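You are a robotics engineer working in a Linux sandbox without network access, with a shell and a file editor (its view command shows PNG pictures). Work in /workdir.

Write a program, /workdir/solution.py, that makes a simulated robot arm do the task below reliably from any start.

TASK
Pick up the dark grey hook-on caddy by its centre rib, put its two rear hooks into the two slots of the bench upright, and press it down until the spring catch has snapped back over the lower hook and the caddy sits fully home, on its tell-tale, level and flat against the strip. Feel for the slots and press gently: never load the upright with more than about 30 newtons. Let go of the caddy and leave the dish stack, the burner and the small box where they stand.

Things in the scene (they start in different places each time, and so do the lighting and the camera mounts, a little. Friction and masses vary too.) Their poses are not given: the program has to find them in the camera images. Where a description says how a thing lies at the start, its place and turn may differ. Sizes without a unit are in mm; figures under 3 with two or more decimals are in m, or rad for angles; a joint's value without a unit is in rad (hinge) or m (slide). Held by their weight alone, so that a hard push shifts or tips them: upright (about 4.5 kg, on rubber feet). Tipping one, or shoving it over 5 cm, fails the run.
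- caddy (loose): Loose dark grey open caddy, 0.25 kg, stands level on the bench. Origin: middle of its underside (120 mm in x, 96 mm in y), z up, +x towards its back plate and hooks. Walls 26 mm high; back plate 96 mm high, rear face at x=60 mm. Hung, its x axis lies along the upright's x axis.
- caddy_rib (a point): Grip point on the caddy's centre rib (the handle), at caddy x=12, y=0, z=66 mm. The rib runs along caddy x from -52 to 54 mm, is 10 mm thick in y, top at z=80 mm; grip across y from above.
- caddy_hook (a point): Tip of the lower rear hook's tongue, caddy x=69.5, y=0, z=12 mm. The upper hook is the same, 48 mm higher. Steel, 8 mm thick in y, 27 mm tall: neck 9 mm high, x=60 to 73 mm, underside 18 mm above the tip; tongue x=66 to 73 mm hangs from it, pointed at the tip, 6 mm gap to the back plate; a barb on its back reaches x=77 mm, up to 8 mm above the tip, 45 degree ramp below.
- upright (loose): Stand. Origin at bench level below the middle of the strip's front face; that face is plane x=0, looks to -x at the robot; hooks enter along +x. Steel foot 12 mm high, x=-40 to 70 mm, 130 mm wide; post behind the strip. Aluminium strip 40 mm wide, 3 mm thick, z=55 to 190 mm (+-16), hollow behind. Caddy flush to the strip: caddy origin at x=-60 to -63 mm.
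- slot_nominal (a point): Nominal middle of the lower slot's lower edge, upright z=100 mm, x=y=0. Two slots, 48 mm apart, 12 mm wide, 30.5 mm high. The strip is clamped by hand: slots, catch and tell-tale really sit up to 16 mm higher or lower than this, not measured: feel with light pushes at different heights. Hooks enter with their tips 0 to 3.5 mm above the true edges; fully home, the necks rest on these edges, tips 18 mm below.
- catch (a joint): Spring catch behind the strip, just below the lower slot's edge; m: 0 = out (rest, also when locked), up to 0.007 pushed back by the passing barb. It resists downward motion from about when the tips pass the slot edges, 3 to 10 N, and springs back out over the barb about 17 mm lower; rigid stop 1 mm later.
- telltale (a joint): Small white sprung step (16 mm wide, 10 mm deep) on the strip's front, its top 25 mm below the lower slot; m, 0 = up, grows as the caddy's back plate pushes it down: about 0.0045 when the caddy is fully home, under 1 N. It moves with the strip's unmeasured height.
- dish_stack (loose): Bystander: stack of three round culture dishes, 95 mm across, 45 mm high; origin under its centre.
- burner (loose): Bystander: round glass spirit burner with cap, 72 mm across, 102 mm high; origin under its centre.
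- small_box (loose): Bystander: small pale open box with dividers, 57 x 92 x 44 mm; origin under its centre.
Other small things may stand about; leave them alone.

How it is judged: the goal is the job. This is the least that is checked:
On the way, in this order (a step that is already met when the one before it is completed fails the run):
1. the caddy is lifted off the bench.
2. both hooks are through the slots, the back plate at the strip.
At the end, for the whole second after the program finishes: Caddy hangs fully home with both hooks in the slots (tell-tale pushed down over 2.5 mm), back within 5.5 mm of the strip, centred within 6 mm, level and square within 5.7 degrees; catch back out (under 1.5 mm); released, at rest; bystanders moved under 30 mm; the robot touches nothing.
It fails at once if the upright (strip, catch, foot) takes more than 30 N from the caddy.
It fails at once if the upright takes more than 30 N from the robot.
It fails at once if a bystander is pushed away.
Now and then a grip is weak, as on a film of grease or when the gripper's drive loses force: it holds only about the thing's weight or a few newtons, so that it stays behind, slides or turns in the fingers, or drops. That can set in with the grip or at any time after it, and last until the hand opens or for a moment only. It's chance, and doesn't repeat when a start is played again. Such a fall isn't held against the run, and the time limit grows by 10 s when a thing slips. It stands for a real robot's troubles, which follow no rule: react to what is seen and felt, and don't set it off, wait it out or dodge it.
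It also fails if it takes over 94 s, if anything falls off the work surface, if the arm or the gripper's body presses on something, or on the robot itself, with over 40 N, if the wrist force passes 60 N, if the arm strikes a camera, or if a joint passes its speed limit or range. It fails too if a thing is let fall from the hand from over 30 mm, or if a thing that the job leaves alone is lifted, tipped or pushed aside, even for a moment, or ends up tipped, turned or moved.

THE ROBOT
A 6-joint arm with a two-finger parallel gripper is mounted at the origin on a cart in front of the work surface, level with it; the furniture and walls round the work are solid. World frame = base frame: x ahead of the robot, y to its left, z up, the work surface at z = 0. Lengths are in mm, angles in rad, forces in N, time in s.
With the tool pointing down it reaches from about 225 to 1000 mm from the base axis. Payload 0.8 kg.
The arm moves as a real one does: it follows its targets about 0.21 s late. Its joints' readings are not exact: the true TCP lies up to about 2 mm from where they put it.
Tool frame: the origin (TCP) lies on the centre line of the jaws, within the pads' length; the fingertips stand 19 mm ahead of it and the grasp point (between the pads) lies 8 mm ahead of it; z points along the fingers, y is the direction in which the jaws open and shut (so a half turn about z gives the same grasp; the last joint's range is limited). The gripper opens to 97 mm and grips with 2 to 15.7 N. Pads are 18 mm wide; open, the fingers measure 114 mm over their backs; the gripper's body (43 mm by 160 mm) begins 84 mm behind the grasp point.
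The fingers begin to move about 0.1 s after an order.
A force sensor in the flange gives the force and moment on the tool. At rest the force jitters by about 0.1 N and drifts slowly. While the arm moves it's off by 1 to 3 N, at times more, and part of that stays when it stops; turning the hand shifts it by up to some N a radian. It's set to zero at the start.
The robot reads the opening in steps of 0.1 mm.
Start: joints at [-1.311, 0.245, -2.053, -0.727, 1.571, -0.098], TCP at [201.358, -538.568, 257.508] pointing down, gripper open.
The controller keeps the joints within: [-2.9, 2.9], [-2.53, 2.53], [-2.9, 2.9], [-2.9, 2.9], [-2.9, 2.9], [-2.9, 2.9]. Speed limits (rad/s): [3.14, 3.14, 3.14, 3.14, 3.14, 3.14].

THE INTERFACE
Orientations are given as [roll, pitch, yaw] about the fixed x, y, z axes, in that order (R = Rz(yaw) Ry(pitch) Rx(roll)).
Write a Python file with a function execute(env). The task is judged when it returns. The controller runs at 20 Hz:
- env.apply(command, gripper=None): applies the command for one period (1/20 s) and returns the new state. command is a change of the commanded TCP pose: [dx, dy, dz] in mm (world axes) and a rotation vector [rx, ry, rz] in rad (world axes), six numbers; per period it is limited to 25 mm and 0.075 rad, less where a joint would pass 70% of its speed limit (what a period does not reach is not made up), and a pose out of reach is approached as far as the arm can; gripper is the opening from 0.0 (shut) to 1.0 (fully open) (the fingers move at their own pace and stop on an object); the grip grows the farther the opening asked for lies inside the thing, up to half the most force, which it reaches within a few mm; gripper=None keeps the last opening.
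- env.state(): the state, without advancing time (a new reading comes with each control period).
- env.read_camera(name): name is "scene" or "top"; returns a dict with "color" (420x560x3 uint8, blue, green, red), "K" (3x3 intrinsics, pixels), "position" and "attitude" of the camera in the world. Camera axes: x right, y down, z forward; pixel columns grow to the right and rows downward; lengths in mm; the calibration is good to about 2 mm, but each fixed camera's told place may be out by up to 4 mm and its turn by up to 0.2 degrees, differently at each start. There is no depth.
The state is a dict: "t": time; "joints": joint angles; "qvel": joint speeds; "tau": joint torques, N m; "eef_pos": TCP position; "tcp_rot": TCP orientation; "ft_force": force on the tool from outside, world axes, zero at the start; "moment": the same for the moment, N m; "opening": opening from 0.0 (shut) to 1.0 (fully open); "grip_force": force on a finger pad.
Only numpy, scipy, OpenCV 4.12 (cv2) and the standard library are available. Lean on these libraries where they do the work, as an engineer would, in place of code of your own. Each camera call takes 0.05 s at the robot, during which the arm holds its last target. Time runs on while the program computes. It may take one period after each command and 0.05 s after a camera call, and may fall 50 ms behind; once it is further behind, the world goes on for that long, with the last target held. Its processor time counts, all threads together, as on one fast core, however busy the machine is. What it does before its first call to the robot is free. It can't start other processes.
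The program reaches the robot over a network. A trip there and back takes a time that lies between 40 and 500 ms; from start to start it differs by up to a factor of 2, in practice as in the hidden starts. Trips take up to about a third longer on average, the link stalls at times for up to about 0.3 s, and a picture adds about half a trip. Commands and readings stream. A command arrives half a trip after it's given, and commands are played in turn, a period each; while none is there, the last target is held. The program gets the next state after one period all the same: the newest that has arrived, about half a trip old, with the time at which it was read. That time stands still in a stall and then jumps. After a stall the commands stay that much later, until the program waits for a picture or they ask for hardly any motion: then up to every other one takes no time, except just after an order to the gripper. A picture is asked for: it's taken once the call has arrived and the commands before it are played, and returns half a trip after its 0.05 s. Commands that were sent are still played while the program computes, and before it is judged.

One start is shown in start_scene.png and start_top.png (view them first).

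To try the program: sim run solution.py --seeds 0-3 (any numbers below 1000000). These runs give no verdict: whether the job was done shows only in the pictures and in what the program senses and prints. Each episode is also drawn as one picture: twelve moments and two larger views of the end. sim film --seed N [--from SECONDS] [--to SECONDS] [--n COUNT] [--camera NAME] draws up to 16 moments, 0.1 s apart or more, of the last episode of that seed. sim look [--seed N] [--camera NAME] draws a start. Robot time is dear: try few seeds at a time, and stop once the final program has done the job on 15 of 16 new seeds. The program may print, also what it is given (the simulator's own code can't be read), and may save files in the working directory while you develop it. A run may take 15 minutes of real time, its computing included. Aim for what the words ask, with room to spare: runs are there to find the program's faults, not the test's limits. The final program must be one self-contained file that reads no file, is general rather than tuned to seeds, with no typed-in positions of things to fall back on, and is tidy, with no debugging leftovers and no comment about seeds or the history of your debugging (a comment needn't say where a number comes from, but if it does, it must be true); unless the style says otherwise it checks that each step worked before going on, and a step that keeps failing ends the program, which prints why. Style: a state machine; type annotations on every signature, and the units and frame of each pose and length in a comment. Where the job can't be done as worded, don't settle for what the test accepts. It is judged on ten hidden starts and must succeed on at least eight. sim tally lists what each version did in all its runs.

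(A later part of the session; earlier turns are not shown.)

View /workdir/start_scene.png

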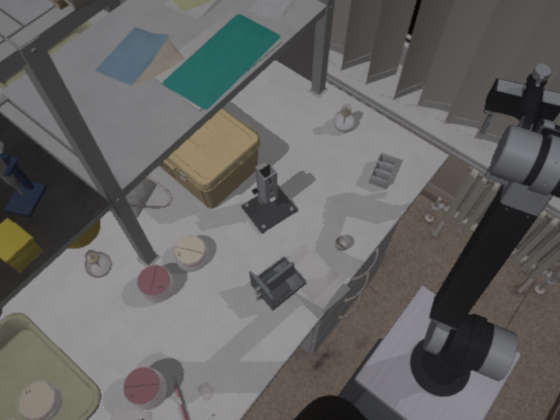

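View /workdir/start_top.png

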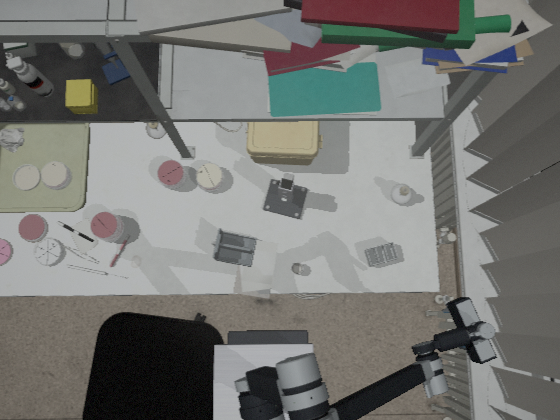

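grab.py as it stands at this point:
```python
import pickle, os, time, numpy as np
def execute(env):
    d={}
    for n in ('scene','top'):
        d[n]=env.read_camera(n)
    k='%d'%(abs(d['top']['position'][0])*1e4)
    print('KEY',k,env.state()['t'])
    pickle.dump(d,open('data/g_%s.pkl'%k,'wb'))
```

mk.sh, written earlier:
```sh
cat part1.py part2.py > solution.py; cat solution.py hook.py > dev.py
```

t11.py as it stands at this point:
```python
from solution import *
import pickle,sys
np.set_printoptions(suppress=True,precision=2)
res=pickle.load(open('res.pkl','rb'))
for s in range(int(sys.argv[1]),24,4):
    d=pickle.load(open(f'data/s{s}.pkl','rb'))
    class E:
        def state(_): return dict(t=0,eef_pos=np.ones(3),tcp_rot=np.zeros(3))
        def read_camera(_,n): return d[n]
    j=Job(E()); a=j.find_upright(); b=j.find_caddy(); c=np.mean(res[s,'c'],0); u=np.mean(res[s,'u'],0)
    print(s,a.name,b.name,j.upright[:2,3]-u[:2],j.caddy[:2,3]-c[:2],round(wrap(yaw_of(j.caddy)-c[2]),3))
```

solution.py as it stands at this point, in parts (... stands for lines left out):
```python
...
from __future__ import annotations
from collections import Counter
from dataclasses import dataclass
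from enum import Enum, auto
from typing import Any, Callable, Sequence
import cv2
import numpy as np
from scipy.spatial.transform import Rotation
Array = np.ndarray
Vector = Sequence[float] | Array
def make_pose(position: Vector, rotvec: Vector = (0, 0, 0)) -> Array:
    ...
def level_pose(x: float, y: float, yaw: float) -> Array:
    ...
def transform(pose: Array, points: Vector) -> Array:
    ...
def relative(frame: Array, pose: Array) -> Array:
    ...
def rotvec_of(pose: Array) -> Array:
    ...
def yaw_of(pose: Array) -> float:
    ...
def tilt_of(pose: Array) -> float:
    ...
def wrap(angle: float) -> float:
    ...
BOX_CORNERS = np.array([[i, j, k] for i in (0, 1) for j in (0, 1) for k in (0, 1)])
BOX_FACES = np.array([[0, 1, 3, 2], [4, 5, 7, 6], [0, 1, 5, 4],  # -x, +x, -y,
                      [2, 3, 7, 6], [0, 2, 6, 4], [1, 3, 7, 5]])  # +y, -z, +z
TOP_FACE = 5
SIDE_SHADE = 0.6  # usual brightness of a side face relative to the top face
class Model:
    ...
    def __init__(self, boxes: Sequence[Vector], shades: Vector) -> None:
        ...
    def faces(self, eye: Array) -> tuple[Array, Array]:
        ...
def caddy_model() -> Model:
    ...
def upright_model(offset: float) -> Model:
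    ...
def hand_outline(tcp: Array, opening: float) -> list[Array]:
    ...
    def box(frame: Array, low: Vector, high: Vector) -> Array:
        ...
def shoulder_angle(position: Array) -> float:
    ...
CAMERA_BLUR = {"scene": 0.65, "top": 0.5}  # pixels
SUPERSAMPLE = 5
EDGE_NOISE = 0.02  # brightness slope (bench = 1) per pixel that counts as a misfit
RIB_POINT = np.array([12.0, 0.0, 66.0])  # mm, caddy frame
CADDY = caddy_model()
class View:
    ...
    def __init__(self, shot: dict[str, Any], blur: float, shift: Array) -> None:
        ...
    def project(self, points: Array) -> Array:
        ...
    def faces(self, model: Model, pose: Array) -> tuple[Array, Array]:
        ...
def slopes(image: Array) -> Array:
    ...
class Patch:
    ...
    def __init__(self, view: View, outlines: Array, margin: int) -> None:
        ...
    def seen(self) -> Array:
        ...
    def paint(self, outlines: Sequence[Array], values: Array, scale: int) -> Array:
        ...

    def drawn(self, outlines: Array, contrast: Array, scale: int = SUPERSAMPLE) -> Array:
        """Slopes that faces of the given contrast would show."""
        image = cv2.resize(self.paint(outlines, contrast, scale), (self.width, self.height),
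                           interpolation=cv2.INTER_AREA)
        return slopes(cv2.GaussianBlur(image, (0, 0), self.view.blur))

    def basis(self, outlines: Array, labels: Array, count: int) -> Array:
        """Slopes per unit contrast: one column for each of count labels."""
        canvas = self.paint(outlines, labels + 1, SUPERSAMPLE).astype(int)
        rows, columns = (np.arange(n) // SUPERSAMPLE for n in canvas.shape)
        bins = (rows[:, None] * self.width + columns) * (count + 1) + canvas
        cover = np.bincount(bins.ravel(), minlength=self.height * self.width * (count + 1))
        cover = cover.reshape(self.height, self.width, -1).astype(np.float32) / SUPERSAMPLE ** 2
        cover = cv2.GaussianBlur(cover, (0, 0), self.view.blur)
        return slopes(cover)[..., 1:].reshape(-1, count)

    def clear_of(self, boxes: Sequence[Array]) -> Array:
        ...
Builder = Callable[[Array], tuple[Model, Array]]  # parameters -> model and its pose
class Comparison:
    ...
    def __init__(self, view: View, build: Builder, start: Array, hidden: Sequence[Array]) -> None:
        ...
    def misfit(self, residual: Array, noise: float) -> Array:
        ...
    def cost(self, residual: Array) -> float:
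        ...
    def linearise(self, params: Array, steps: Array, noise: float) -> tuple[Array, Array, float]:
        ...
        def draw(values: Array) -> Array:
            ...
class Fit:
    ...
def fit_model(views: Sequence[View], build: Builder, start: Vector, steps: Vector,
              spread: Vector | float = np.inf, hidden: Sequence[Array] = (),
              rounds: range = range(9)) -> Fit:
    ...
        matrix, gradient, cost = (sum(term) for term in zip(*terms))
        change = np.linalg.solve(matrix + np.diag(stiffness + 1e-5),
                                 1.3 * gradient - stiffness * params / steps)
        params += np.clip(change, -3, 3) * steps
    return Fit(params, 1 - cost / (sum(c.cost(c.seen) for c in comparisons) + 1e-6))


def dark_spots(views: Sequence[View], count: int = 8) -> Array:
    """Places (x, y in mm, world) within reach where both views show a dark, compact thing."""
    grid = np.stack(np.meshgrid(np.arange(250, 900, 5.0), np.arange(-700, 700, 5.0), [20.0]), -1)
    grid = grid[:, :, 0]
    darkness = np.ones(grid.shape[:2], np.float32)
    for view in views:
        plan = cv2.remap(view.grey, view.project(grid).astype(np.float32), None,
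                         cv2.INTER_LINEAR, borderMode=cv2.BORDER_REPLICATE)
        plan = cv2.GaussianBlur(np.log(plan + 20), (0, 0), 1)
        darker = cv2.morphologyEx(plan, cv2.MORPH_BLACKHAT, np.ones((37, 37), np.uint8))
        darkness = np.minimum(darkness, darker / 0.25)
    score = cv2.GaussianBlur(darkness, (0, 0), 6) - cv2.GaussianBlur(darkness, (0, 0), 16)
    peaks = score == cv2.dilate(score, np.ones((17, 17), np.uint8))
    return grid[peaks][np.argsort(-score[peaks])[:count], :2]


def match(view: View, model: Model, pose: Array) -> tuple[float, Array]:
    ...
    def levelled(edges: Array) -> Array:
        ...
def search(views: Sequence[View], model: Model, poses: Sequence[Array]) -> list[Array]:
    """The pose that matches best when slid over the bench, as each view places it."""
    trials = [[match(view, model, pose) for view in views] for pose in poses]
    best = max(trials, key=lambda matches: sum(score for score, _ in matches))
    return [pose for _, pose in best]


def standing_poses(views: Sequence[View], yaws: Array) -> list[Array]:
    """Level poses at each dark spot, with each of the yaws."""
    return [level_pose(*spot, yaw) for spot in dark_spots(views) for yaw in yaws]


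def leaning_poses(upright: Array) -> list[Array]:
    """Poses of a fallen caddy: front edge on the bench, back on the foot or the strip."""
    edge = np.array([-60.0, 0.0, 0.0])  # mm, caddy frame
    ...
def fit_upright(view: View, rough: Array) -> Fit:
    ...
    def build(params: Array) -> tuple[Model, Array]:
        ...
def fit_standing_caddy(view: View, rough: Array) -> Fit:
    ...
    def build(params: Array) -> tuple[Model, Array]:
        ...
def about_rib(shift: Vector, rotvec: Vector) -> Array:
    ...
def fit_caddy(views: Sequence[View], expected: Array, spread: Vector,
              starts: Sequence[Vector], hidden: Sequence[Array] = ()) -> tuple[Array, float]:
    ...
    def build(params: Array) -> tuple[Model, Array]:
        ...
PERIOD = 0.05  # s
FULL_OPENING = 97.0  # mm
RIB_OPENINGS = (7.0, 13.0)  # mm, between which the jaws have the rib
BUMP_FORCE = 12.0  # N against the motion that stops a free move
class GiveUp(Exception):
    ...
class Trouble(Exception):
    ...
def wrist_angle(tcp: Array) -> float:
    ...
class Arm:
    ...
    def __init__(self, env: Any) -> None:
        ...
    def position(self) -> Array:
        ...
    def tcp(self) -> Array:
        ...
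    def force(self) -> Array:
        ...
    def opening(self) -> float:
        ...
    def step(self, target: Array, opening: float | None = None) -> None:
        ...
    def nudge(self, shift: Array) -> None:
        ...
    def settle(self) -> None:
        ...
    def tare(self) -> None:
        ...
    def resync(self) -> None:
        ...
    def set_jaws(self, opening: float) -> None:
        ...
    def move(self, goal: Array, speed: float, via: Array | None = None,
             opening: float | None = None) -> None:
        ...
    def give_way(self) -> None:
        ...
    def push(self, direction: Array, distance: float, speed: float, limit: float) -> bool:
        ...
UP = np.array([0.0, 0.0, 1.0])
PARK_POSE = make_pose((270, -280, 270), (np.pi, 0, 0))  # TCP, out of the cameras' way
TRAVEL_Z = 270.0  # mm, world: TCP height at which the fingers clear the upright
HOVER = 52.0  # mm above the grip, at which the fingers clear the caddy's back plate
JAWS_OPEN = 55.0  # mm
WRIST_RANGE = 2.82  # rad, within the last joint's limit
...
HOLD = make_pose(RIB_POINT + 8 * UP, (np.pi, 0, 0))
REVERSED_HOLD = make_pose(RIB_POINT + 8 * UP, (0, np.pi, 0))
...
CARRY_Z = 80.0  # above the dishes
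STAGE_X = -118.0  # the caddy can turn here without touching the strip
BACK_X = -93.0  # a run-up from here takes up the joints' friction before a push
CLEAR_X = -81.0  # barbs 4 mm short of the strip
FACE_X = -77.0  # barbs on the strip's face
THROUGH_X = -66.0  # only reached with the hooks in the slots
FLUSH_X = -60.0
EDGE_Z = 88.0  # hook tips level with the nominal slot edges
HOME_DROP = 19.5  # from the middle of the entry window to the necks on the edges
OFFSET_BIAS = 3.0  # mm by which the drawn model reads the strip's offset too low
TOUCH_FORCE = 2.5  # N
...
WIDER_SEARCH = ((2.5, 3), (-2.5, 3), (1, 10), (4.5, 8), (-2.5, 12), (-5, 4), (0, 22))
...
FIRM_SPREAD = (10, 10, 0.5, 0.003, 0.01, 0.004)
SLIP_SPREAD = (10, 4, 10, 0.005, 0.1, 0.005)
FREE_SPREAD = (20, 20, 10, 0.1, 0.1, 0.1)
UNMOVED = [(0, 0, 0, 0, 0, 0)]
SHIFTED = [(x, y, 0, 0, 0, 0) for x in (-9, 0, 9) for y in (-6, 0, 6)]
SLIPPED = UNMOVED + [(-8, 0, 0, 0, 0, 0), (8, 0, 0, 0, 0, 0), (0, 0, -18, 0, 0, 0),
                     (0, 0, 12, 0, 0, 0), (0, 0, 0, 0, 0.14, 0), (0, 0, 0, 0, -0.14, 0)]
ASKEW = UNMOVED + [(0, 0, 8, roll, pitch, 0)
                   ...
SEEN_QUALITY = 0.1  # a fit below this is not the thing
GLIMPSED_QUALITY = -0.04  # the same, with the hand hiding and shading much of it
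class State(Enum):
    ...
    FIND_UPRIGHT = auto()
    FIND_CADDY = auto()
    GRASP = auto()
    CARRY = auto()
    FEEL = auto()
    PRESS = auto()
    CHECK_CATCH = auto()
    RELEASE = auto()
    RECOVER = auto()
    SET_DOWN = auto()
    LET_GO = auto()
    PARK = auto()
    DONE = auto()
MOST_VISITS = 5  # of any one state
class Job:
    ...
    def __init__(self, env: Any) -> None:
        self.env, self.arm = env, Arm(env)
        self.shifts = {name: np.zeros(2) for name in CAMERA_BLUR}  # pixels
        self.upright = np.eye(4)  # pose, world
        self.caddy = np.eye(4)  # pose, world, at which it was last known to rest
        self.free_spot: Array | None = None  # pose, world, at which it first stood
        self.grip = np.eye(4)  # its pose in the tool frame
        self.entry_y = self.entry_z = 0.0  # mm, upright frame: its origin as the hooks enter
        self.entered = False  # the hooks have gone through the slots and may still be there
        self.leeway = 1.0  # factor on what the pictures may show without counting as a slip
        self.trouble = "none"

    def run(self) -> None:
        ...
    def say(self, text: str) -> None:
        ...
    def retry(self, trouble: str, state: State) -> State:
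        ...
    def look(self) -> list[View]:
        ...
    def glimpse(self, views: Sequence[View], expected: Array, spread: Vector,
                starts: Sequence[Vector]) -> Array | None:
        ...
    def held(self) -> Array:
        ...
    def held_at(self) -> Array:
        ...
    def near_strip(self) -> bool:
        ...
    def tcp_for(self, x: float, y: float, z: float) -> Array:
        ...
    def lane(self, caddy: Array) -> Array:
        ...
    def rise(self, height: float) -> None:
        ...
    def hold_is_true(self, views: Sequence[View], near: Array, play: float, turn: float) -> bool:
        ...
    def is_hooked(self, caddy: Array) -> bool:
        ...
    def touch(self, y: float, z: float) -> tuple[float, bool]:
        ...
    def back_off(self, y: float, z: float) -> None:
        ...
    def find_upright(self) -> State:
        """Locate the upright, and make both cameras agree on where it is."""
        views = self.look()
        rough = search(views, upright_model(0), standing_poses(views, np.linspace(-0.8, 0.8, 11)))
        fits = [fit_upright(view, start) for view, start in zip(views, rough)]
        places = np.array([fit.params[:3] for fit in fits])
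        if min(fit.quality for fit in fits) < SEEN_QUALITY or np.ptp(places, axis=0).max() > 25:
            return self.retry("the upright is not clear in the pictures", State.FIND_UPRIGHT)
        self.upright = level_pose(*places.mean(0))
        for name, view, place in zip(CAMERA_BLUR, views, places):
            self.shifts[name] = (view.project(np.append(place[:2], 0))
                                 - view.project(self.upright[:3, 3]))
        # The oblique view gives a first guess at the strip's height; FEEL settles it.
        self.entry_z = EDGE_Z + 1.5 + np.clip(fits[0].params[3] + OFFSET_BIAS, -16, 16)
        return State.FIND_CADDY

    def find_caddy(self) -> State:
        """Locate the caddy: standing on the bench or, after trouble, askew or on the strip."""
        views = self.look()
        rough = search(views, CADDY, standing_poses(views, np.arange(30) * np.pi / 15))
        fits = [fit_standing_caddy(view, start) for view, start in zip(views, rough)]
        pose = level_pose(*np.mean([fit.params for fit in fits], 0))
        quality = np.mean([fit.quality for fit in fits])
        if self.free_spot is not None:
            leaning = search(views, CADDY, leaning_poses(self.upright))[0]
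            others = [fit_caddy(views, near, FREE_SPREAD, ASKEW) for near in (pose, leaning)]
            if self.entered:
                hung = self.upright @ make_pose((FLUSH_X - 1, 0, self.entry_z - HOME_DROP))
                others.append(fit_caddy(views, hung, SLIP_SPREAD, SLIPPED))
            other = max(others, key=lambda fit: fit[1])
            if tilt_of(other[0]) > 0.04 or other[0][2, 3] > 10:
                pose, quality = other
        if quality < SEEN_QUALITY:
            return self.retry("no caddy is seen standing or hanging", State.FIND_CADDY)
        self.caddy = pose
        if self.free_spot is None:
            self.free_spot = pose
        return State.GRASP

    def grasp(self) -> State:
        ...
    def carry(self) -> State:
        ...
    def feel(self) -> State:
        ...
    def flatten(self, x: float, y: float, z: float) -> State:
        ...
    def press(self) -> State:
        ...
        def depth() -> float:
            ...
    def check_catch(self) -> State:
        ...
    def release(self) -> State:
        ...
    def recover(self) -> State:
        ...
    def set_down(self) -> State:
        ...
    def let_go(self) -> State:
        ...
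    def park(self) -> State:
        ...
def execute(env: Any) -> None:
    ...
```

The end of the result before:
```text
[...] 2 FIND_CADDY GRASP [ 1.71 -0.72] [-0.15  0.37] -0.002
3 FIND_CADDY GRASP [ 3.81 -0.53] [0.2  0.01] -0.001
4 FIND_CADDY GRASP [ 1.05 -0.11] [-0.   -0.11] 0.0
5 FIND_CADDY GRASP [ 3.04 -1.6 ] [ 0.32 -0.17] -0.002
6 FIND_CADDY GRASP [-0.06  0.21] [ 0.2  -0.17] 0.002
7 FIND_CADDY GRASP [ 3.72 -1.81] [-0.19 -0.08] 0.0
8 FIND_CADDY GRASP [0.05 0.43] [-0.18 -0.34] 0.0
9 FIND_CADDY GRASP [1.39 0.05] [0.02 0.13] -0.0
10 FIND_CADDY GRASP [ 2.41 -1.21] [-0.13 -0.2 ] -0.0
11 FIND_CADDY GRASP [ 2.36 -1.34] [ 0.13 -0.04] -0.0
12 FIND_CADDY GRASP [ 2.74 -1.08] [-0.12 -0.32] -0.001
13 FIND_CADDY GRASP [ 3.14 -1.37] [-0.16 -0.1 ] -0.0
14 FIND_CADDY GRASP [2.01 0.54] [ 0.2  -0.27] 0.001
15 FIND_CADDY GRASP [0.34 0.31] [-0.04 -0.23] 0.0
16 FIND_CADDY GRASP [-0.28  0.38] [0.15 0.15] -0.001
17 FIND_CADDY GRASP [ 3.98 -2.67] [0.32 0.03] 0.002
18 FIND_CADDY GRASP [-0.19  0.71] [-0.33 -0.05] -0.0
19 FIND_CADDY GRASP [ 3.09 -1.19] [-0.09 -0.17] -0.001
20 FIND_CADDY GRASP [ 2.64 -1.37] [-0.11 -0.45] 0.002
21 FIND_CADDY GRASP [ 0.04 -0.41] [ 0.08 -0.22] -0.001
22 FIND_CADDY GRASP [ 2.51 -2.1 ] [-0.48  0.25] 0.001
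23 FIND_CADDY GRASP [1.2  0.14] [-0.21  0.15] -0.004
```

```bash
cd /workdir; sim run solution.py --seeds 200-207 > f1.txt; grep -v -E ' (GRASP|FIND_UPRIGHT|FIND_CADDY|PRESS|CHECK_CATCH|RELEASE|CARRY|FEEL)$|printed' f1.txt | sed 's/peaks.*limit)//'
```

```text
seed 200: ran (51.1 s, 6.22 s of it while the program computed)
  : {'wrist_N': 17.49, 'joint_speed': 0.3}
     14.8 s  the caddy has moved in the jaws: 1 mm along, 0 mm up, 3 deg
     23.2 s  push at y +0.0, z 91.5 mm stopped at x -74.3 mm
     34.3 s  push at y +0.0, z 94.0 mm stopped at x -61.4 mm
     40.7 s  firm stop 20.1 mm below the entry
     49.7 s  done: the caddy hangs home and the catch holds it
seed 201: ran (39.63 s, 3.85 s of it while the program computed)
  : {'wrist_N': 14.46, 'joint_speed': 0.31}
     23.9 s  push at y +0.0, z 94.2 mm stopped at x -61.0 mm
     29.5 s  firm stop 18.1 mm below the entry
     38.2 s  done: the caddy hangs home and the catch holds it
seed 202: ran (39.52 s, 4.0 s of it while the program computed)
  : {'wrist_N': 15.27, 'joint_speed': 0.33}
     23.2 s  push at y +0.0, z 82.7 mm stopped at x -60.4 mm
     29.1 s  firm stop 18.9 mm below the entry
     38.1 s  done: the caddy hangs home and the catch holds it
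seed 203: ran (61.82 s, 5.22 s of it while the program computed)
  : {'wrist_N': 17.36, 'joint_speed': 0.51}
     10.0 s  SET_DOWN
     14.6 s  LET_GO
     34.9 s  push at y +0.0, z 81.8 mm stopped at x -73.7 mm
     45.7 s  push at y +0.0, z 84.3 mm stopped at x -60.4 mm
     51.9 s  firm stop 20.0 mm below the entry
     60.5 s  done: the caddy hangs home and the catch holds it
seed 204: ran (39.36 s, 3.88 s of it while the program computed)
  : {'wrist_N': 16.62, 'joint_speed': 0.35}
     22.8 s  push at y +0.0, z 73.5 mm stopped at x -60.5 mm
     28.7 s  firm stop 19.0 mm below the entry
     38.0 s  done: the caddy hangs home and the catch holds it
seed 205: ran (9.18 s, 3.99 s of it while the program computed)
  : {'wrist_N': 0.02, 'joint_speed': 0.0}
      1.4 s  the upright is not clear in the pictures
      3.3 s  the upright is not clear in the pictures
      4.7 s  the upright is not clear in the pictures
      6.2 s  the upright is not clear in the pictures
      7.8 s  the upright is not clear in the pictures
      7.8 s  giving up: FIND_UPRIGHT came up too often; last trouble: the upright is not clear in the pictures
seed 206: ran (40.14 s, 4.14 s of it while the program computed)
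  : {'wrist_N': 15.87, 'joint_speed': 0.27}
     23.7 s  push at y +0.0, z 102.2 mm stopped at x -60.1 mm
     30.0 s  firm stop 19.4 mm below the entry
     38.7 s  done: the caddy hangs home and the catch holds it
seed 207: ran (42.92 s, 3.84 s of it while the program computed)
  : {'wrist_N': 14.79, 'joint_speed': 0.39}
     25.6 s  push at y +0.0, z 101.6 mm stopped at x -60.2 mm
     32.2 s  firm stop 21.4 mm below the entry
     41.5 s  done: the caddy hangs home and the catch holds it
seed 200 drawn, picture: /workdir/pics/film_66_200.png
seed 201 drawn, picture: /workdir/pics/film_66_201.png
seed 202 drawn, picture: /workdir/pics/film_66_202.png
seed 203 drawn, picture: /workdir/pics/film_66_203.png
seed 204 drawn, picture: /workdir/pics/film_66_204.png
seed 206 drawn, picture: /workdir/pics/film_66_206.png
seed 207 drawn, picture: /workdir/pics/film_66_207.png
8 run
```

```bash
cd /workdir; export OMP_NUM_THREADS=1 OPENBLAS_NUM_THREADS=1; sim run grab.py --seeds 205 | tail -2; mv data/g_*.pkl data/s205.pkl; cat > t12.py <<'E'
from solution import *
import pickle,sys
np.set_printoptions(suppress=True,precision=2)
for s in sys.argv[1:]:
    d=pickle.load(open(f'data/s{s}.pkl','rb')); V=[View(d[n],b,np.zeros(2)) for n,b in CAMERA_BLUR.items()]
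    if len(sys.argv)==2: print(dark_spots(V,14))
    R=search(V,upright_model(0),standing_poses(V,np.linspace(-.8,.8,11)))
    print(s,[(r[:2,3],round(yaw_of(r),2),f.params,round(f.quality,2)) for v,r in zip(V,R) for f in [fit_upright(v,r)]])
cv2.imwrite('z.png',cv2.resize(np.hstack([d[n]['color'][60:380,120:460] for n in d]),None,fx=2.6,fy=2.6,interpolation=cv2.INTER_CUBIC))
E
python3 t12.py 205
```

View /workdir/z.png

```text
    KEY 2429289 0.5917
1 run
[[ 570.  170.]
 [ 565.  500.]
 [ 740.  300.]
 [ 250.  415.]
 [ 425. -375.]
 [ 895. -590.]
 [ 250.  165.]
 [ 250. -540.]
 [ 445.  -80.]
 [ 250. -240.]
 [ 615. -270.]
 [ 635. -495.]
 [ 660. -555.]
 [ 695. -165.]]
205 [(array([549.44, 187.18]), 0.16, array([551.11, 187.45,   0.12, -14.78]), -0.14), (array([556.24, 159.73]), 0.16, array([555.52, 160.6 ,   0.14,  14.35]), -0.15)]
```

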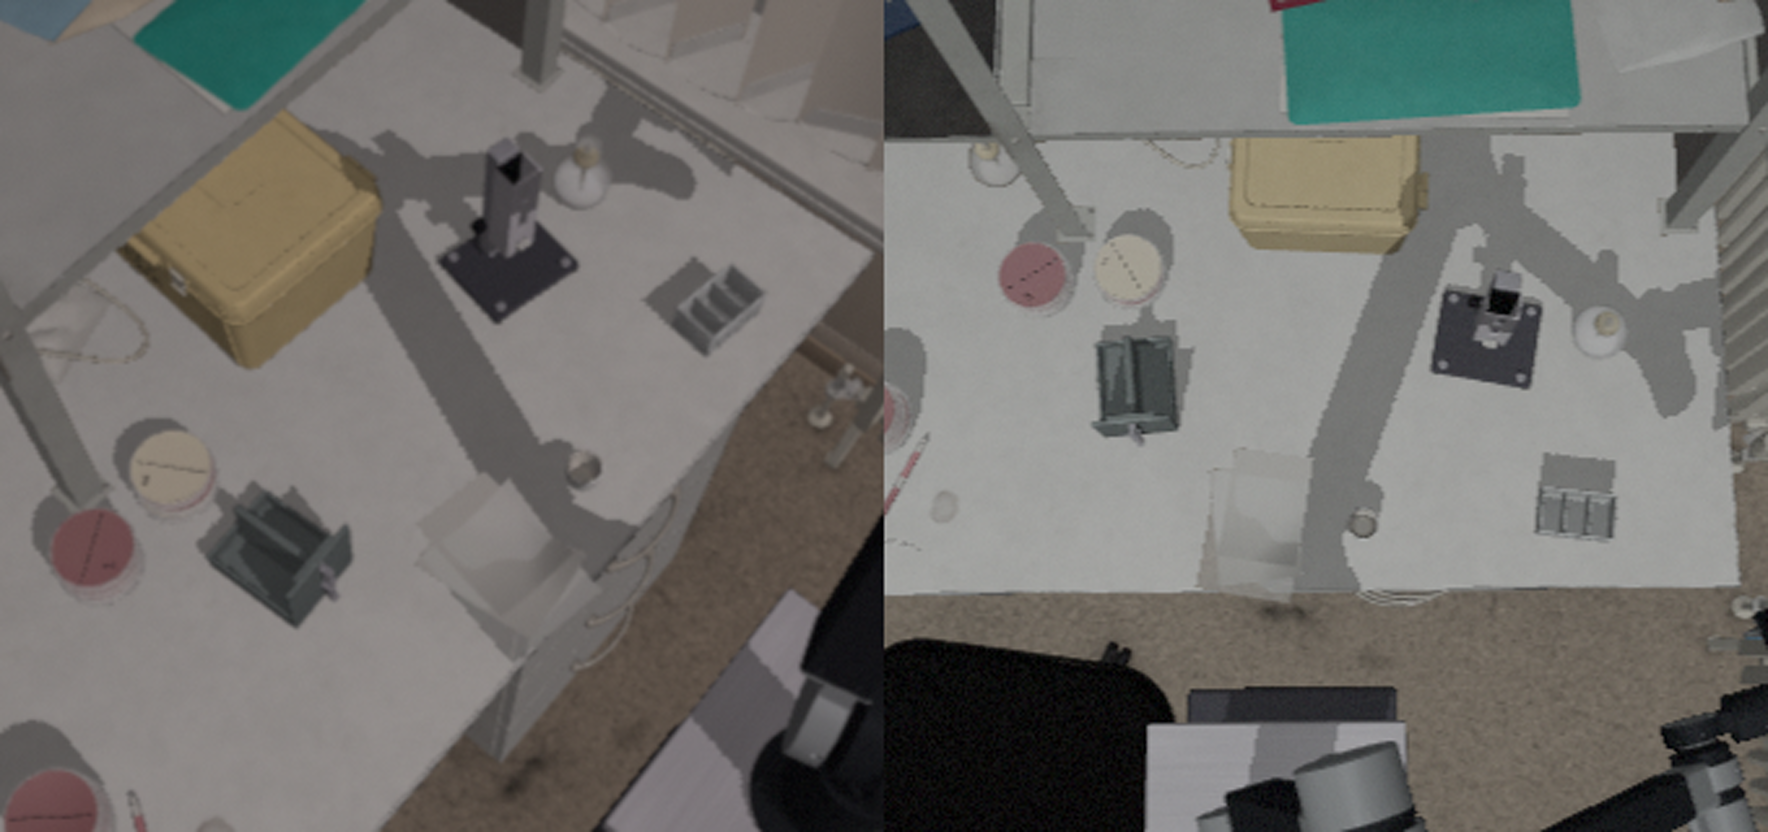

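```bash
cd /workdir; export OMP_NUM_THREADS=1 OPENBLAS_NUM_THREADS=1; python3 - <<'E'
def rep(a,b):
    global s
    assert s.count(a)==1,a
    s=s.replace(a,b)
s=open('part1.py').read()
rep("count: int = 8) -> Array:","count: int) -> Array:")
rep('''        darkness = np.minimum(darkness, darker / 0.25)
''','''        # A pale thing already counts for half; only one darker than shadows counts in full.
        darkness = np.minimum(darkness, np.interp(darker, (0, 0.25, 0.9), (0, 0.55, 1)))
''')
rep('''    return grid[peaks]''','''    peaks[[0, -1]] = peaks[:, [0, -1]] = False
    return grid[peaks]''')
rep('''yaws: Array) -> list[Array]:
    """Level poses at each dark spot, with each of the yaws."""
    return [level_pose(*spot, yaw) for spot in dark_spots(views) for yaw in yaws]''','''spots: int, yaws: Array) -> list[Array]:
    """Level poses at the given number of darkest spots, with each of the yaws."""
    return [level_pose(*spot, yaw) for spot in dark_spots(views, spots) for yaw in yaws]''')
open('part1.py','w').write(s)
s=open('part2.py').read()
rep('''        rough = search(views, upright_model(0), standing_poses(views, np.linspace(-0.8, 0.8, 11)))
''','''        poses = standing_poses(views, self.spots, np.linspace(-0.8, 0.8, 11))
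        rough = search(views, upright_model(0), poses)
''')
rep("standing_poses(views, np.arange(30)","standing_poses(views, self.spots, np.arange(30)")
rep('''            return self.retry("the upright is not''','''            self.spots += 12
            return self.retry("the upright is not''')
rep('''            return self.retry("no caddy is seen''','''            self.spots += 12
            return self.retry("no caddy is seen''')
rep('''        self.upright = np.eye(4)''','''        self.spots = 8  # dark spots tried in a search; more after each that fails
        self.upright = np.eye(4)''')
open('part2.py','w').write(s)
E
sh mk.sh; awk 'length>100' solution.py; python3 - <<'E'
from solution import *
import pickle
res=pickle.load(open('res.pkl','rb')); res[205,'u']=[np.array([615,-255,0])]; res[205,'c']=[np.array([565,170,0])]
for s in [*range(24),205]:
    d=pickle.load(open(f'data/s{s}.pkl','rb')); V=[View(d[n],b,np.zeros(2)) for n,b in CAMERA_BLUR.items()]; S=dark_spots(V,30)
    print(s,[(int(D.argmin()),int(D.min())) for k in 'uc' for D in [np.linalg.norm(S-res[s,k][0][:2],axis=1)]],end='; ')
E
sed -i 's/range(int(sys.argv\[1\]),24,4)/[*range(24),205][int(sys.argv[1])::4]/; s/^for s in/res[205,"u"]=[np.array([615,-255,0])]; res[205,"c"]=[np.array([565,170,3.14])]\nfor s in/' t11.py; for i in 0 1 2 3; do python3 t11.py $i > o$i.txt & done; wait; echo; cat o[0-3].txt | sort -n
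```

```text
0 [(0, 9), (1, 3)]; 1 [(0, 13), (1, 6)]; 2 [(0, 18), (1, 30)]; 3 [(0, 13), (1, 2)]; 4 [(0, 4), (2, 16)]; 5 [(0, 16), (3, 6)]; 6 [(0, 9), (3, 3)]; 7 [(0, 17), (1, 13)]; 8 [(0, 10), (1, 19)]; 9 [(0, 15), (1, 4)]; 10 [(0, 14), (1, 25)]; 11 [(0, 13), (1, 6)]; 12 [(0, 14), (1, 17)]; 13 [(0, 21), (2, 23)]; 14 [(0, 24), (1, 7)]; 15 [(0, 14), (1, 24)]; 16 [(0, 8), (2, 20)]; 17 [(0, 10), (1, 9)]; 18 [(0, 6), (1, 3)]; 19 [(0, 21), (1, 6)]; 20 [(0, 25), (1, 10)]; 21 [(0, 14), (1, 2)]; 22 [(0, 18), (1, 27)]; 23 [(1, 10), (0, 6)]; 205 [(1, 5), (0, 10)]; 
0 FIND_CADDY GRASP [-0.17  0.26] [0.03 0.4 ] 0.0
1 FIND_CADDY GRASP [ 2.82 -1.84] [ 0.2  -0.32] -0.0
2 FIND_CADDY GRASP [ 1.71 -0.72] [-0.27  0.45] 0.001
3 FIND_CADDY GRASP [ 3.74 -0.53] [0.19 0.03] -0.001
4 FIND_CADDY GRASP [ 1.05 -0.11] [ 0.   -0.11] 0.0
5 FIND_CADDY GRASP [ 3.01 -1.62] [ 0.31 -0.16] -0.002
6 FIND_CADDY GRASP [-0.07  0.23] [ 0.17 -0.18] 0.002
7 FIND_CADDY GRASP [ 3.72 -1.81] [-0.19 -0.11] 0.001
8 FIND_CADDY GRASP [0.05 0.44] [-0.18 -0.34] 0.0
9 FIND_CADDY GRASP [1.38 0.06] [-0.    0.15] 0.0
10 FIND_CADDY GRASP [ 2.42 -1.19] [-0.1  -0.22] 0.0
11 FIND_CADDY GRASP [ 2.26 -1.15] [ 0.13 -0.03] -0.001
12 FIND_CADDY GRASP [ 2.74 -1.08] [-0.11 -0.32] -0.001
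13 FIND_CADDY GRASP [ 3.14 -1.37] [-0.14 -0.09] -0.0
14 FIND_CADDY GRASP [2.02 0.53] [ 0.21 -0.3 ] 0.001
15 FIND_CADDY GRASP [0.35 0.31] [-0.03 -0.22] 0.001
16 FIND_CADDY GRASP [-0.28  0.4 ] [0.14 0.17] -0.001
17 FIND_CADDY GRASP [ 3.97 -2.68] [0.3  0.02] 0.002
18 FIND_CADDY GRASP [-0.2  0.7] [-0.34 -0.05] -0.0
19 FIND_CADDY GRASP [ 3.09 -1.19] [-0.09 -0.17] -0.001
20 FIND_CADDY GRASP [ 2.73 -1.5 ] [-0.23 -0.77] 0.0
21 FIND_CADDY GRASP [ 0.07 -0.6 ] [ 0.06 -0.17] -0.001
22 FIND_CADDY GRASP [ 2.53 -2.1 ] [-0.48  0.25] 0.001
23 FIND_CADDY GRASP [1.27 0.09] [-0.21  0.11] -0.004
205 FIND_CADDY GRASP [  0.25 -16.48] [5.37 6.28] 0.085
```

```bash
cd /workdir; F(){ grep -v -E ' (GRASP|FIND_UPRIGHT|FIND_CADDY|PRESS|CHECK_CATCH|RELEASE|CARRY|FEEL)$|printed|drawn' $1 | sed 's/peaks.*limit)//'; }; sim run solution.py --seeds 300-307 > f2.txt; F f2.txt
```

```text
seed 300: ran (41.23 s, 3.73 s of it while the program computed)
  : {'wrist_N': 16.43, 'joint_speed': 0.33}
     25.6 s  push at y +0.0, z 99.0 mm stopped at x -60.1 mm
     31.9 s  firm stop 20.7 mm below the entry
     39.9 s  done: the caddy hangs home and the catch holds it
seed 301: ran (36.77 s, 4.0 s of it while the program computed)
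  : {'wrist_N': 15.26, 'joint_speed': 0.31}
     21.5 s  push at y +0.0, z 100.6 mm stopped at x -60.3 mm
     27.2 s  firm stop 18.1 mm below the entry
     35.4 s  done: the caddy hangs home and the catch holds it
seed 302: ran (45.78 s, 4.62 s of it while the program computed)
  : {'wrist_N': 14.68, 'joint_speed': 0.31}
     18.7 s  push at y +0.0, z 77.8 mm stopped at x -74.0 mm
     29.4 s  push at y +0.0, z 80.3 mm stopped at x -60.8 mm
     35.6 s  firm stop 19.9 mm below the entry
     44.4 s  done: the caddy hangs home and the catch holds it
seed 303: ran (38.78 s, 3.98 s of it while the program computed)
  : {'wrist_N': 15.41, 'joint_speed': 0.35}
     23.2 s  push at y +0.0, z 99.6 mm stopped at x -60.2 mm
     29.1 s  firm stop 19.3 mm below the entry
     37.4 s  done: the caddy hangs home and the catch holds it
seed 304: ran (43.29 s, 5.4 s of it while the program computed)
  : {'wrist_N': 16.57, 'joint_speed': 0.49}
     14.9 s  the caddy has moved in the jaws: 1 mm along, 4 mm up, -3 deg
     26.4 s  push at y +0.0, z 82.7 mm stopped at x -62.5 mm
     33.3 s  firm stop 21.8 mm below the entry
     41.9 s  done: the caddy hangs home and the catch holds it
seed 305: ran (57.71 s, 7.04 s of it while the program computed)
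  : {'wrist_N': 15.45, 'joint_speed': 0.32}
     15.4 s  the caddy has moved in the jaws: 4 mm along, 2 mm up, 3 deg
     24.1 s  push at y +0.0, z 76.0 mm stopped at x -73.4 mm
     31.0 s  push at y +0.0, z 73.5 mm stopped at x -75.4 mm
     42.4 s  push at y +0.0, z 74.7 mm stopped at x -60.7 mm
     47.5 s  firm stop 16.7 mm below the entry
     56.3 s  done: the caddy hangs home and the catch holds it
seed 306: ran (40.62 s, 4.1 s of it while the program computed)
  : {'wrist_N': 17.18, 'joint_speed': 0.5}
     24.4 s  push at y +0.0, z 104.3 mm stopped at x -59.8 mm
     30.5 s  firm stop 19.0 mm below the entry
     39.3 s  done: the caddy hangs home and the catch holds it
seed 307: ran (39.2 s, 4.06 s of it while the program computed)
  : {'wrist_N': 15.93, 'joint_speed': 0.48}
     23.9 s  push at y +0.0, z 80.1 mm stopped at x -60.3 mm
     29.6 s  firm stop 18.4 mm below the entry
     37.8 s  done: the caddy hangs home and the catch holds it
8 run
```

```bash
cd /workdir; F(){ grep -v -E ' (GRASP|FIND_UPRIGHT|FIND_CADDY|PRESS|CHECK_CATCH|RELEASE|CARRY|FEEL)$|printed|drawn' $1 | sed 's/peaks.*limit)//'; }; sim run solution.py --seeds 308-315 > f3.txt; F f3.txt; python3 - <<'E'
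import re,cv2,numpy as np
P=re.findall(r'seed (\d+) drawn, picture: (\S+)',open('f2.txt').read()+open('f3.txt').read()); T=[]
for s,p in P:
    im=cv2.imread(p)[675+90:675+330,600+170:600+440]; im=cv2.resize(im,None,fx=1.7,fy=1.7,interpolation=cv2.INTER_CUBIC); cv2.putText(im,s,(5,25),0,.9,(0,0,255),2); T.append(im)
T+=[T[0]*0]*(16-len(T)); cv2.imwrite('z.png',np.vstack([np.hstack(T[i:i+4]) for i in range(0,16,4)]))
E
```

View /workdir/z.png

```text
seed 308: ran (48.75 s, 4.55 s of it while the program computed)
  : {'wrist_N': 14.88, 'joint_speed': 0.37}
     21.4 s  push at y +0.0, z 79.9 mm stopped at x -73.6 mm
     31.7 s  push at y +0.0, z 82.4 mm stopped at x -60.8 mm
     38.0 s  firm stop 20.1 mm below the entry
     47.3 s  done: the caddy hangs home and the catch holds it
seed 309: ran (37.67 s, 4.08 s of it while the program computed)
  : {'wrist_N': 15.57, 'joint_speed': 0.26}
     22.6 s  push at y +0.0, z 81.4 mm stopped at x -61.0 mm
     28.3 s  firm stop 19.3 mm below the entry
     36.3 s  done: the caddy hangs home and the catch holds it
seed 310: ran (53.06 s, 6.37 s of it while the program computed)
  : {'wrist_N': 15.09, 'joint_speed': 0.5}
      9.9 s  the caddy slid out of the jaws
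      9.9 s  PARK
     37.0 s  push at y +0.0, z 82.1 mm stopped at x -59.6 mm
     43.0 s  firm stop 19.8 mm below the entry
     51.7 s  done: the caddy hangs home and the catch holds it
seed 311: ran (38.65 s, 3.85 s of it while the program computed)
  : {'wrist_N': 16.29, 'joint_speed': 0.39}
     22.9 s  push at y +0.0, z 79.3 mm stopped at x -60.5 mm
     29.2 s  firm stop 20.8 mm below the entry
     37.3 s  done: the caddy hangs home and the catch holds it
seed 312: ran (45.33 s, 4.71 s of it while the program computed)
  : {'wrist_N': 16.15, 'joint_speed': 0.33}
     18.5 s  push at y +0.0, z 91.5 mm stopped at x -76.5 mm
     29.2 s  push at y +0.0, z 94.0 mm stopped at x -61.6 mm
     35.1 s  firm stop 18.9 mm below the entry
     44.0 s  done: the caddy hangs home and the catch holds it
seed 313: ran (39.59 s, 3.69 s of it while the program computed)
  : {'wrist_N': 16.13, 'joint_speed': 0.36}
     23.0 s  push at y +0.0, z 92.8 mm stopped at x -61.3 mm
     29.0 s  firm stop 19.0 mm below the entry
     38.2 s  done: the caddy hangs home and the catch holds it
seed 314: ran (38.53 s, 3.74 s of it while the program computed)
  : {'wrist_N': 15.32, 'joint_speed': 0.32}
     22.9 s  push at y +0.0, z 77.2 mm stopped at x -59.9 mm
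     28.9 s  firm stop 18.8 mm below the entry
     37.1 s  done: the caddy hangs home and the catch holds it
seed 315: ran (38.4 s, 3.91 s of it while the program computed)
  : {'wrist_N': 15.35, 'joint_speed': 0.28}
     22.4 s  push at y +0.0, z 104.0 mm stopped at x -60.4 mm
     28.4 s  firm stop 18.1 mm below the entry
     37.0 s  done: the caddy hangs home and the catch holds it
8 run
```

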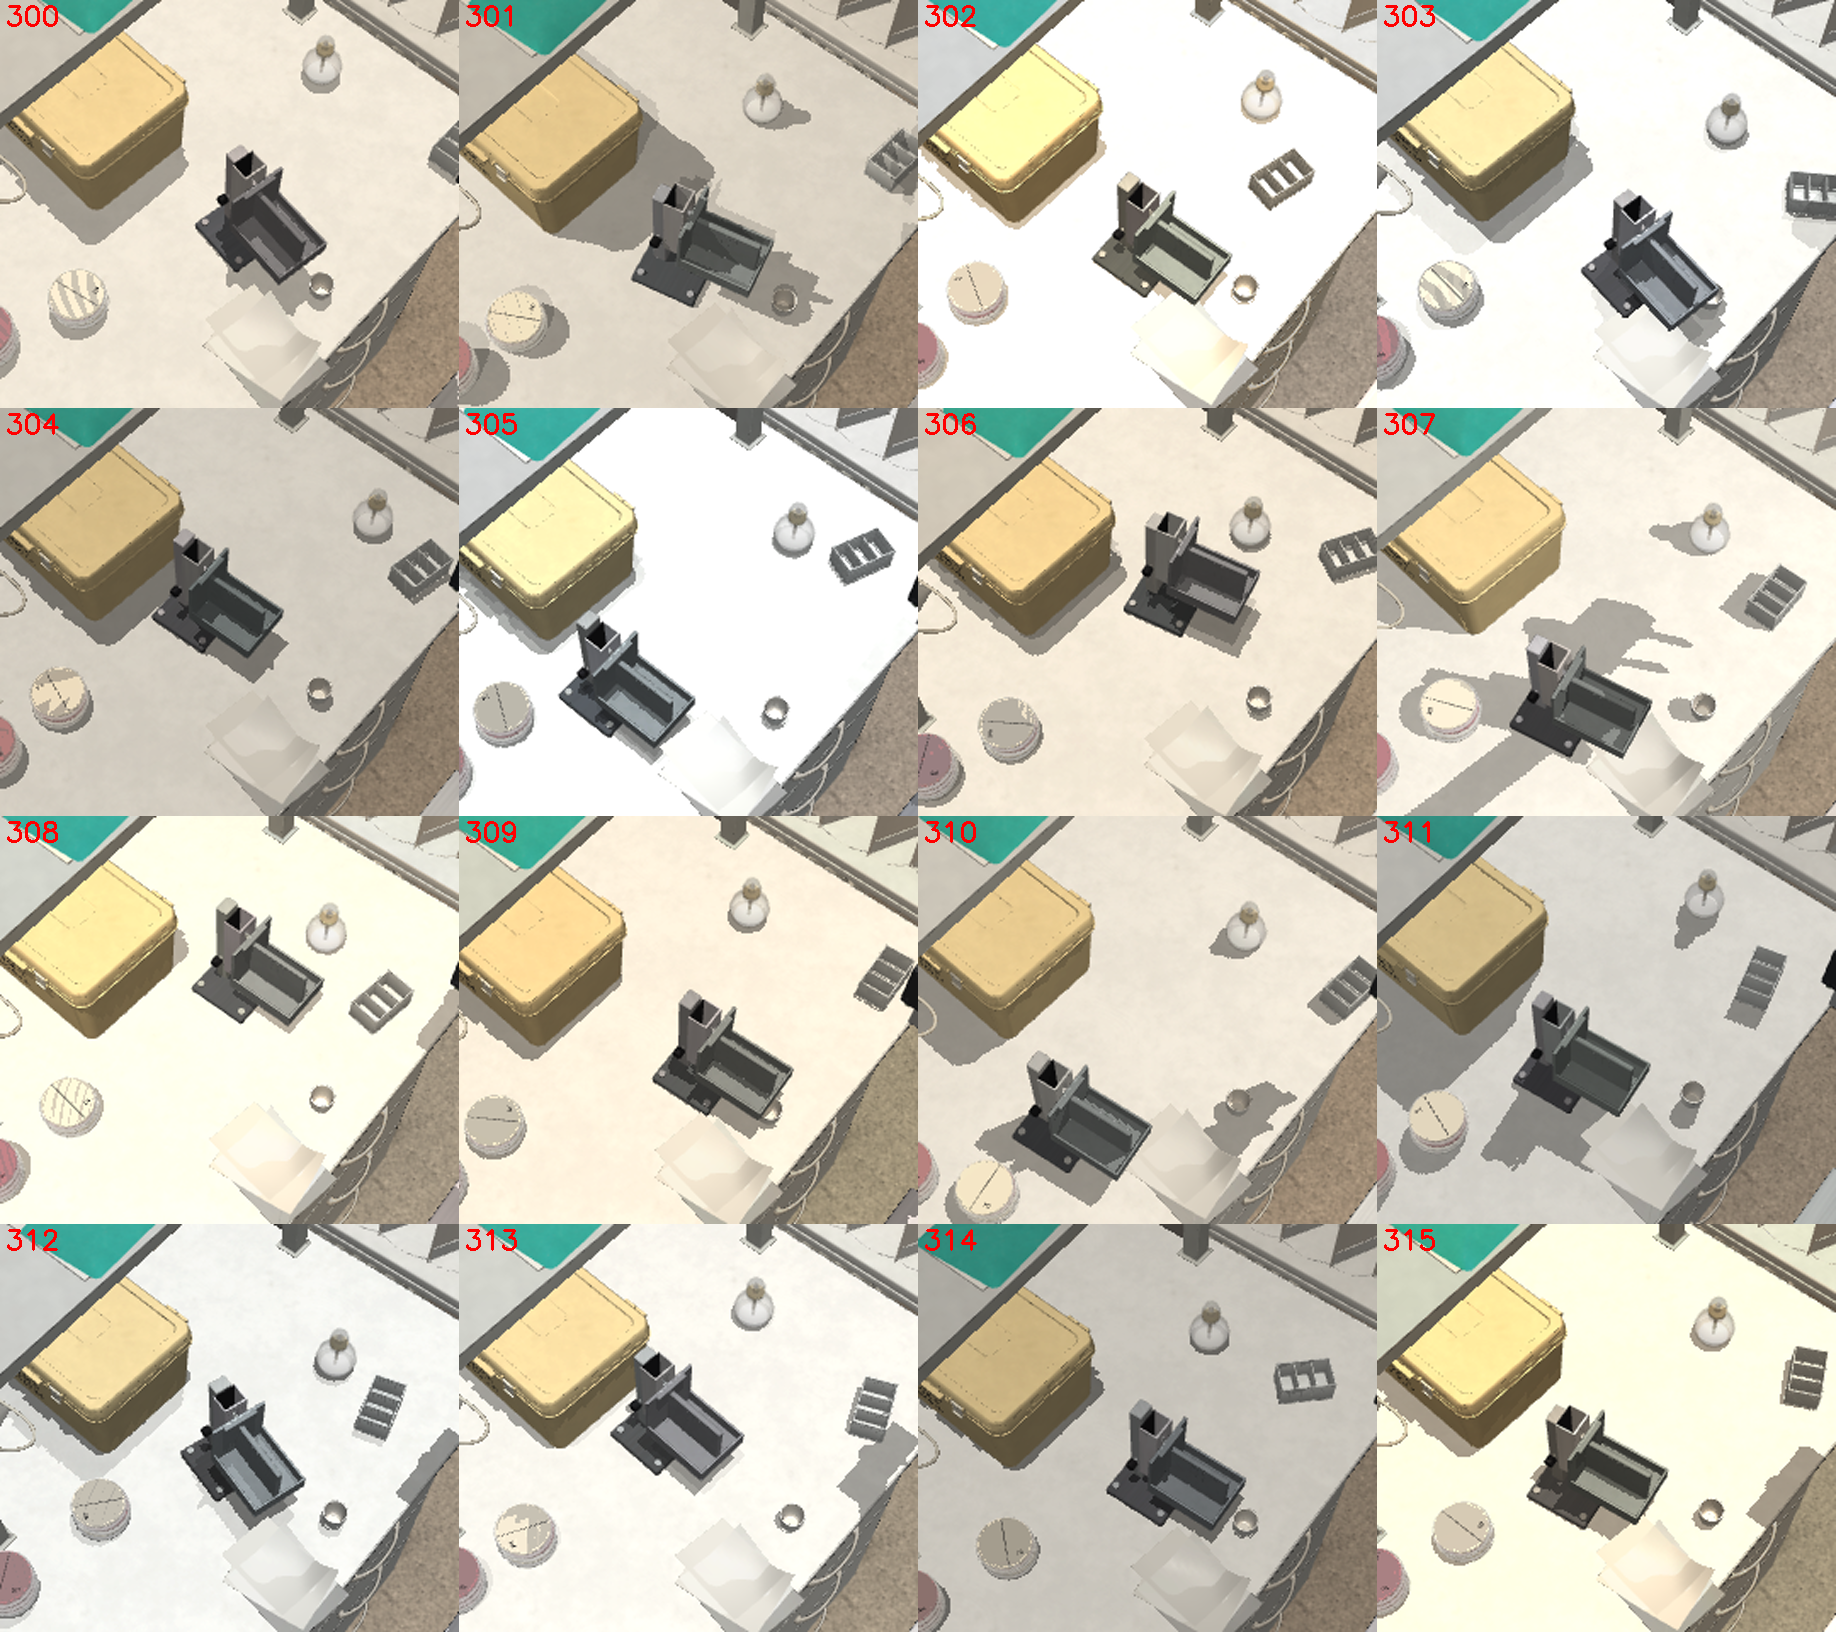

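```bash
cd /workdir; grep -n -i -E 'seed|debug|pickle|open\(' solution.py; python3 - <<'E'
import ast
t=ast.parse(open('solution.py').read())
print([f.name for f in ast.walk(t) if isinstance(f,ast.FunctionDef) and (f.returns is None or any(a.annotation is None and a.arg!='self' for a in f.args.args))])
E
sim tally solution.py; mkdir -p dev && mv t[0-9]*.py f[a-d].py fault.py hook.py dev.py exp1.py grab.py vis.py part?.py pl.py ren.py show.py *.sh *.txt res.pkl m_*.png z*.png data dev/; ls
```

```text
[]
versions 1-5: 43 runs
version 6, dev.py: 4 runs, on seeds 3,5,7,11; peak wrist force 17 N, highest fall 0 mm, largest shift of a thing to be left alone 0 mm
version 7, fa.py: 1 runs, on seeds 8; peak wrist force 5 N, highest fall 22 mm, largest shift of a thing to be left alone 0 mm
version 8, fb.py: 1 runs, on seeds 9; peak wrist force 16 N, highest fall 0 mm, largest shift of a thing to be left alone 0 mm
version 9, fc.py: 1 runs, on seeds 10; peak wrist force 16 N, highest fall 0 mm, largest shift of a thing to be left alone 0 mm
version 10, fd.py: 1 runs, on seeds 12; peak wrist force 18 N, highest fall 0 mm, largest shift of a thing to be left alone 0 mm
version 11, fa.py: 1 runs, on seeds 8; peak wrist force 16 N, highest fall 23 mm, largest shift of a thing to be left alone 0 mm
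version 12, fb.py: 1 runs, on seeds 13; peak wrist force 18 N, highest fall 42 mm, largest shift of a thing to be left alone 0 mm
version 13, fb.py: 1 runs, on seeds 14; peak wrist force 14 N, highest fall 0 mm, largest shift of a thing to be left alone 0 mm
version 14, fc.py: 1 runs, on seeds 15; peak wrist force 13 N, highest fall 0 mm, largest shift of a thing to be left alone 0 mm
version 15, dev.py: 4 runs, on seeds 100-103; peak wrist force 18 N, highest fall 0 mm, largest shift of a thing to be left alone 0 mm
version 16, solution.py: 8 runs, on seeds 200-207; peak wrist force 18 N, highest fall 0 mm, largest shift of a thing to be left alone 0 mm
version 17, solution.py as it stands: 16 runs, on seeds 300-315; peak wrist force 17 N, highest fall 0 mm, largest shift of a thing to be left alone 0 mm
dev
pics
solution.py
start_scene.png
start_top.png
```

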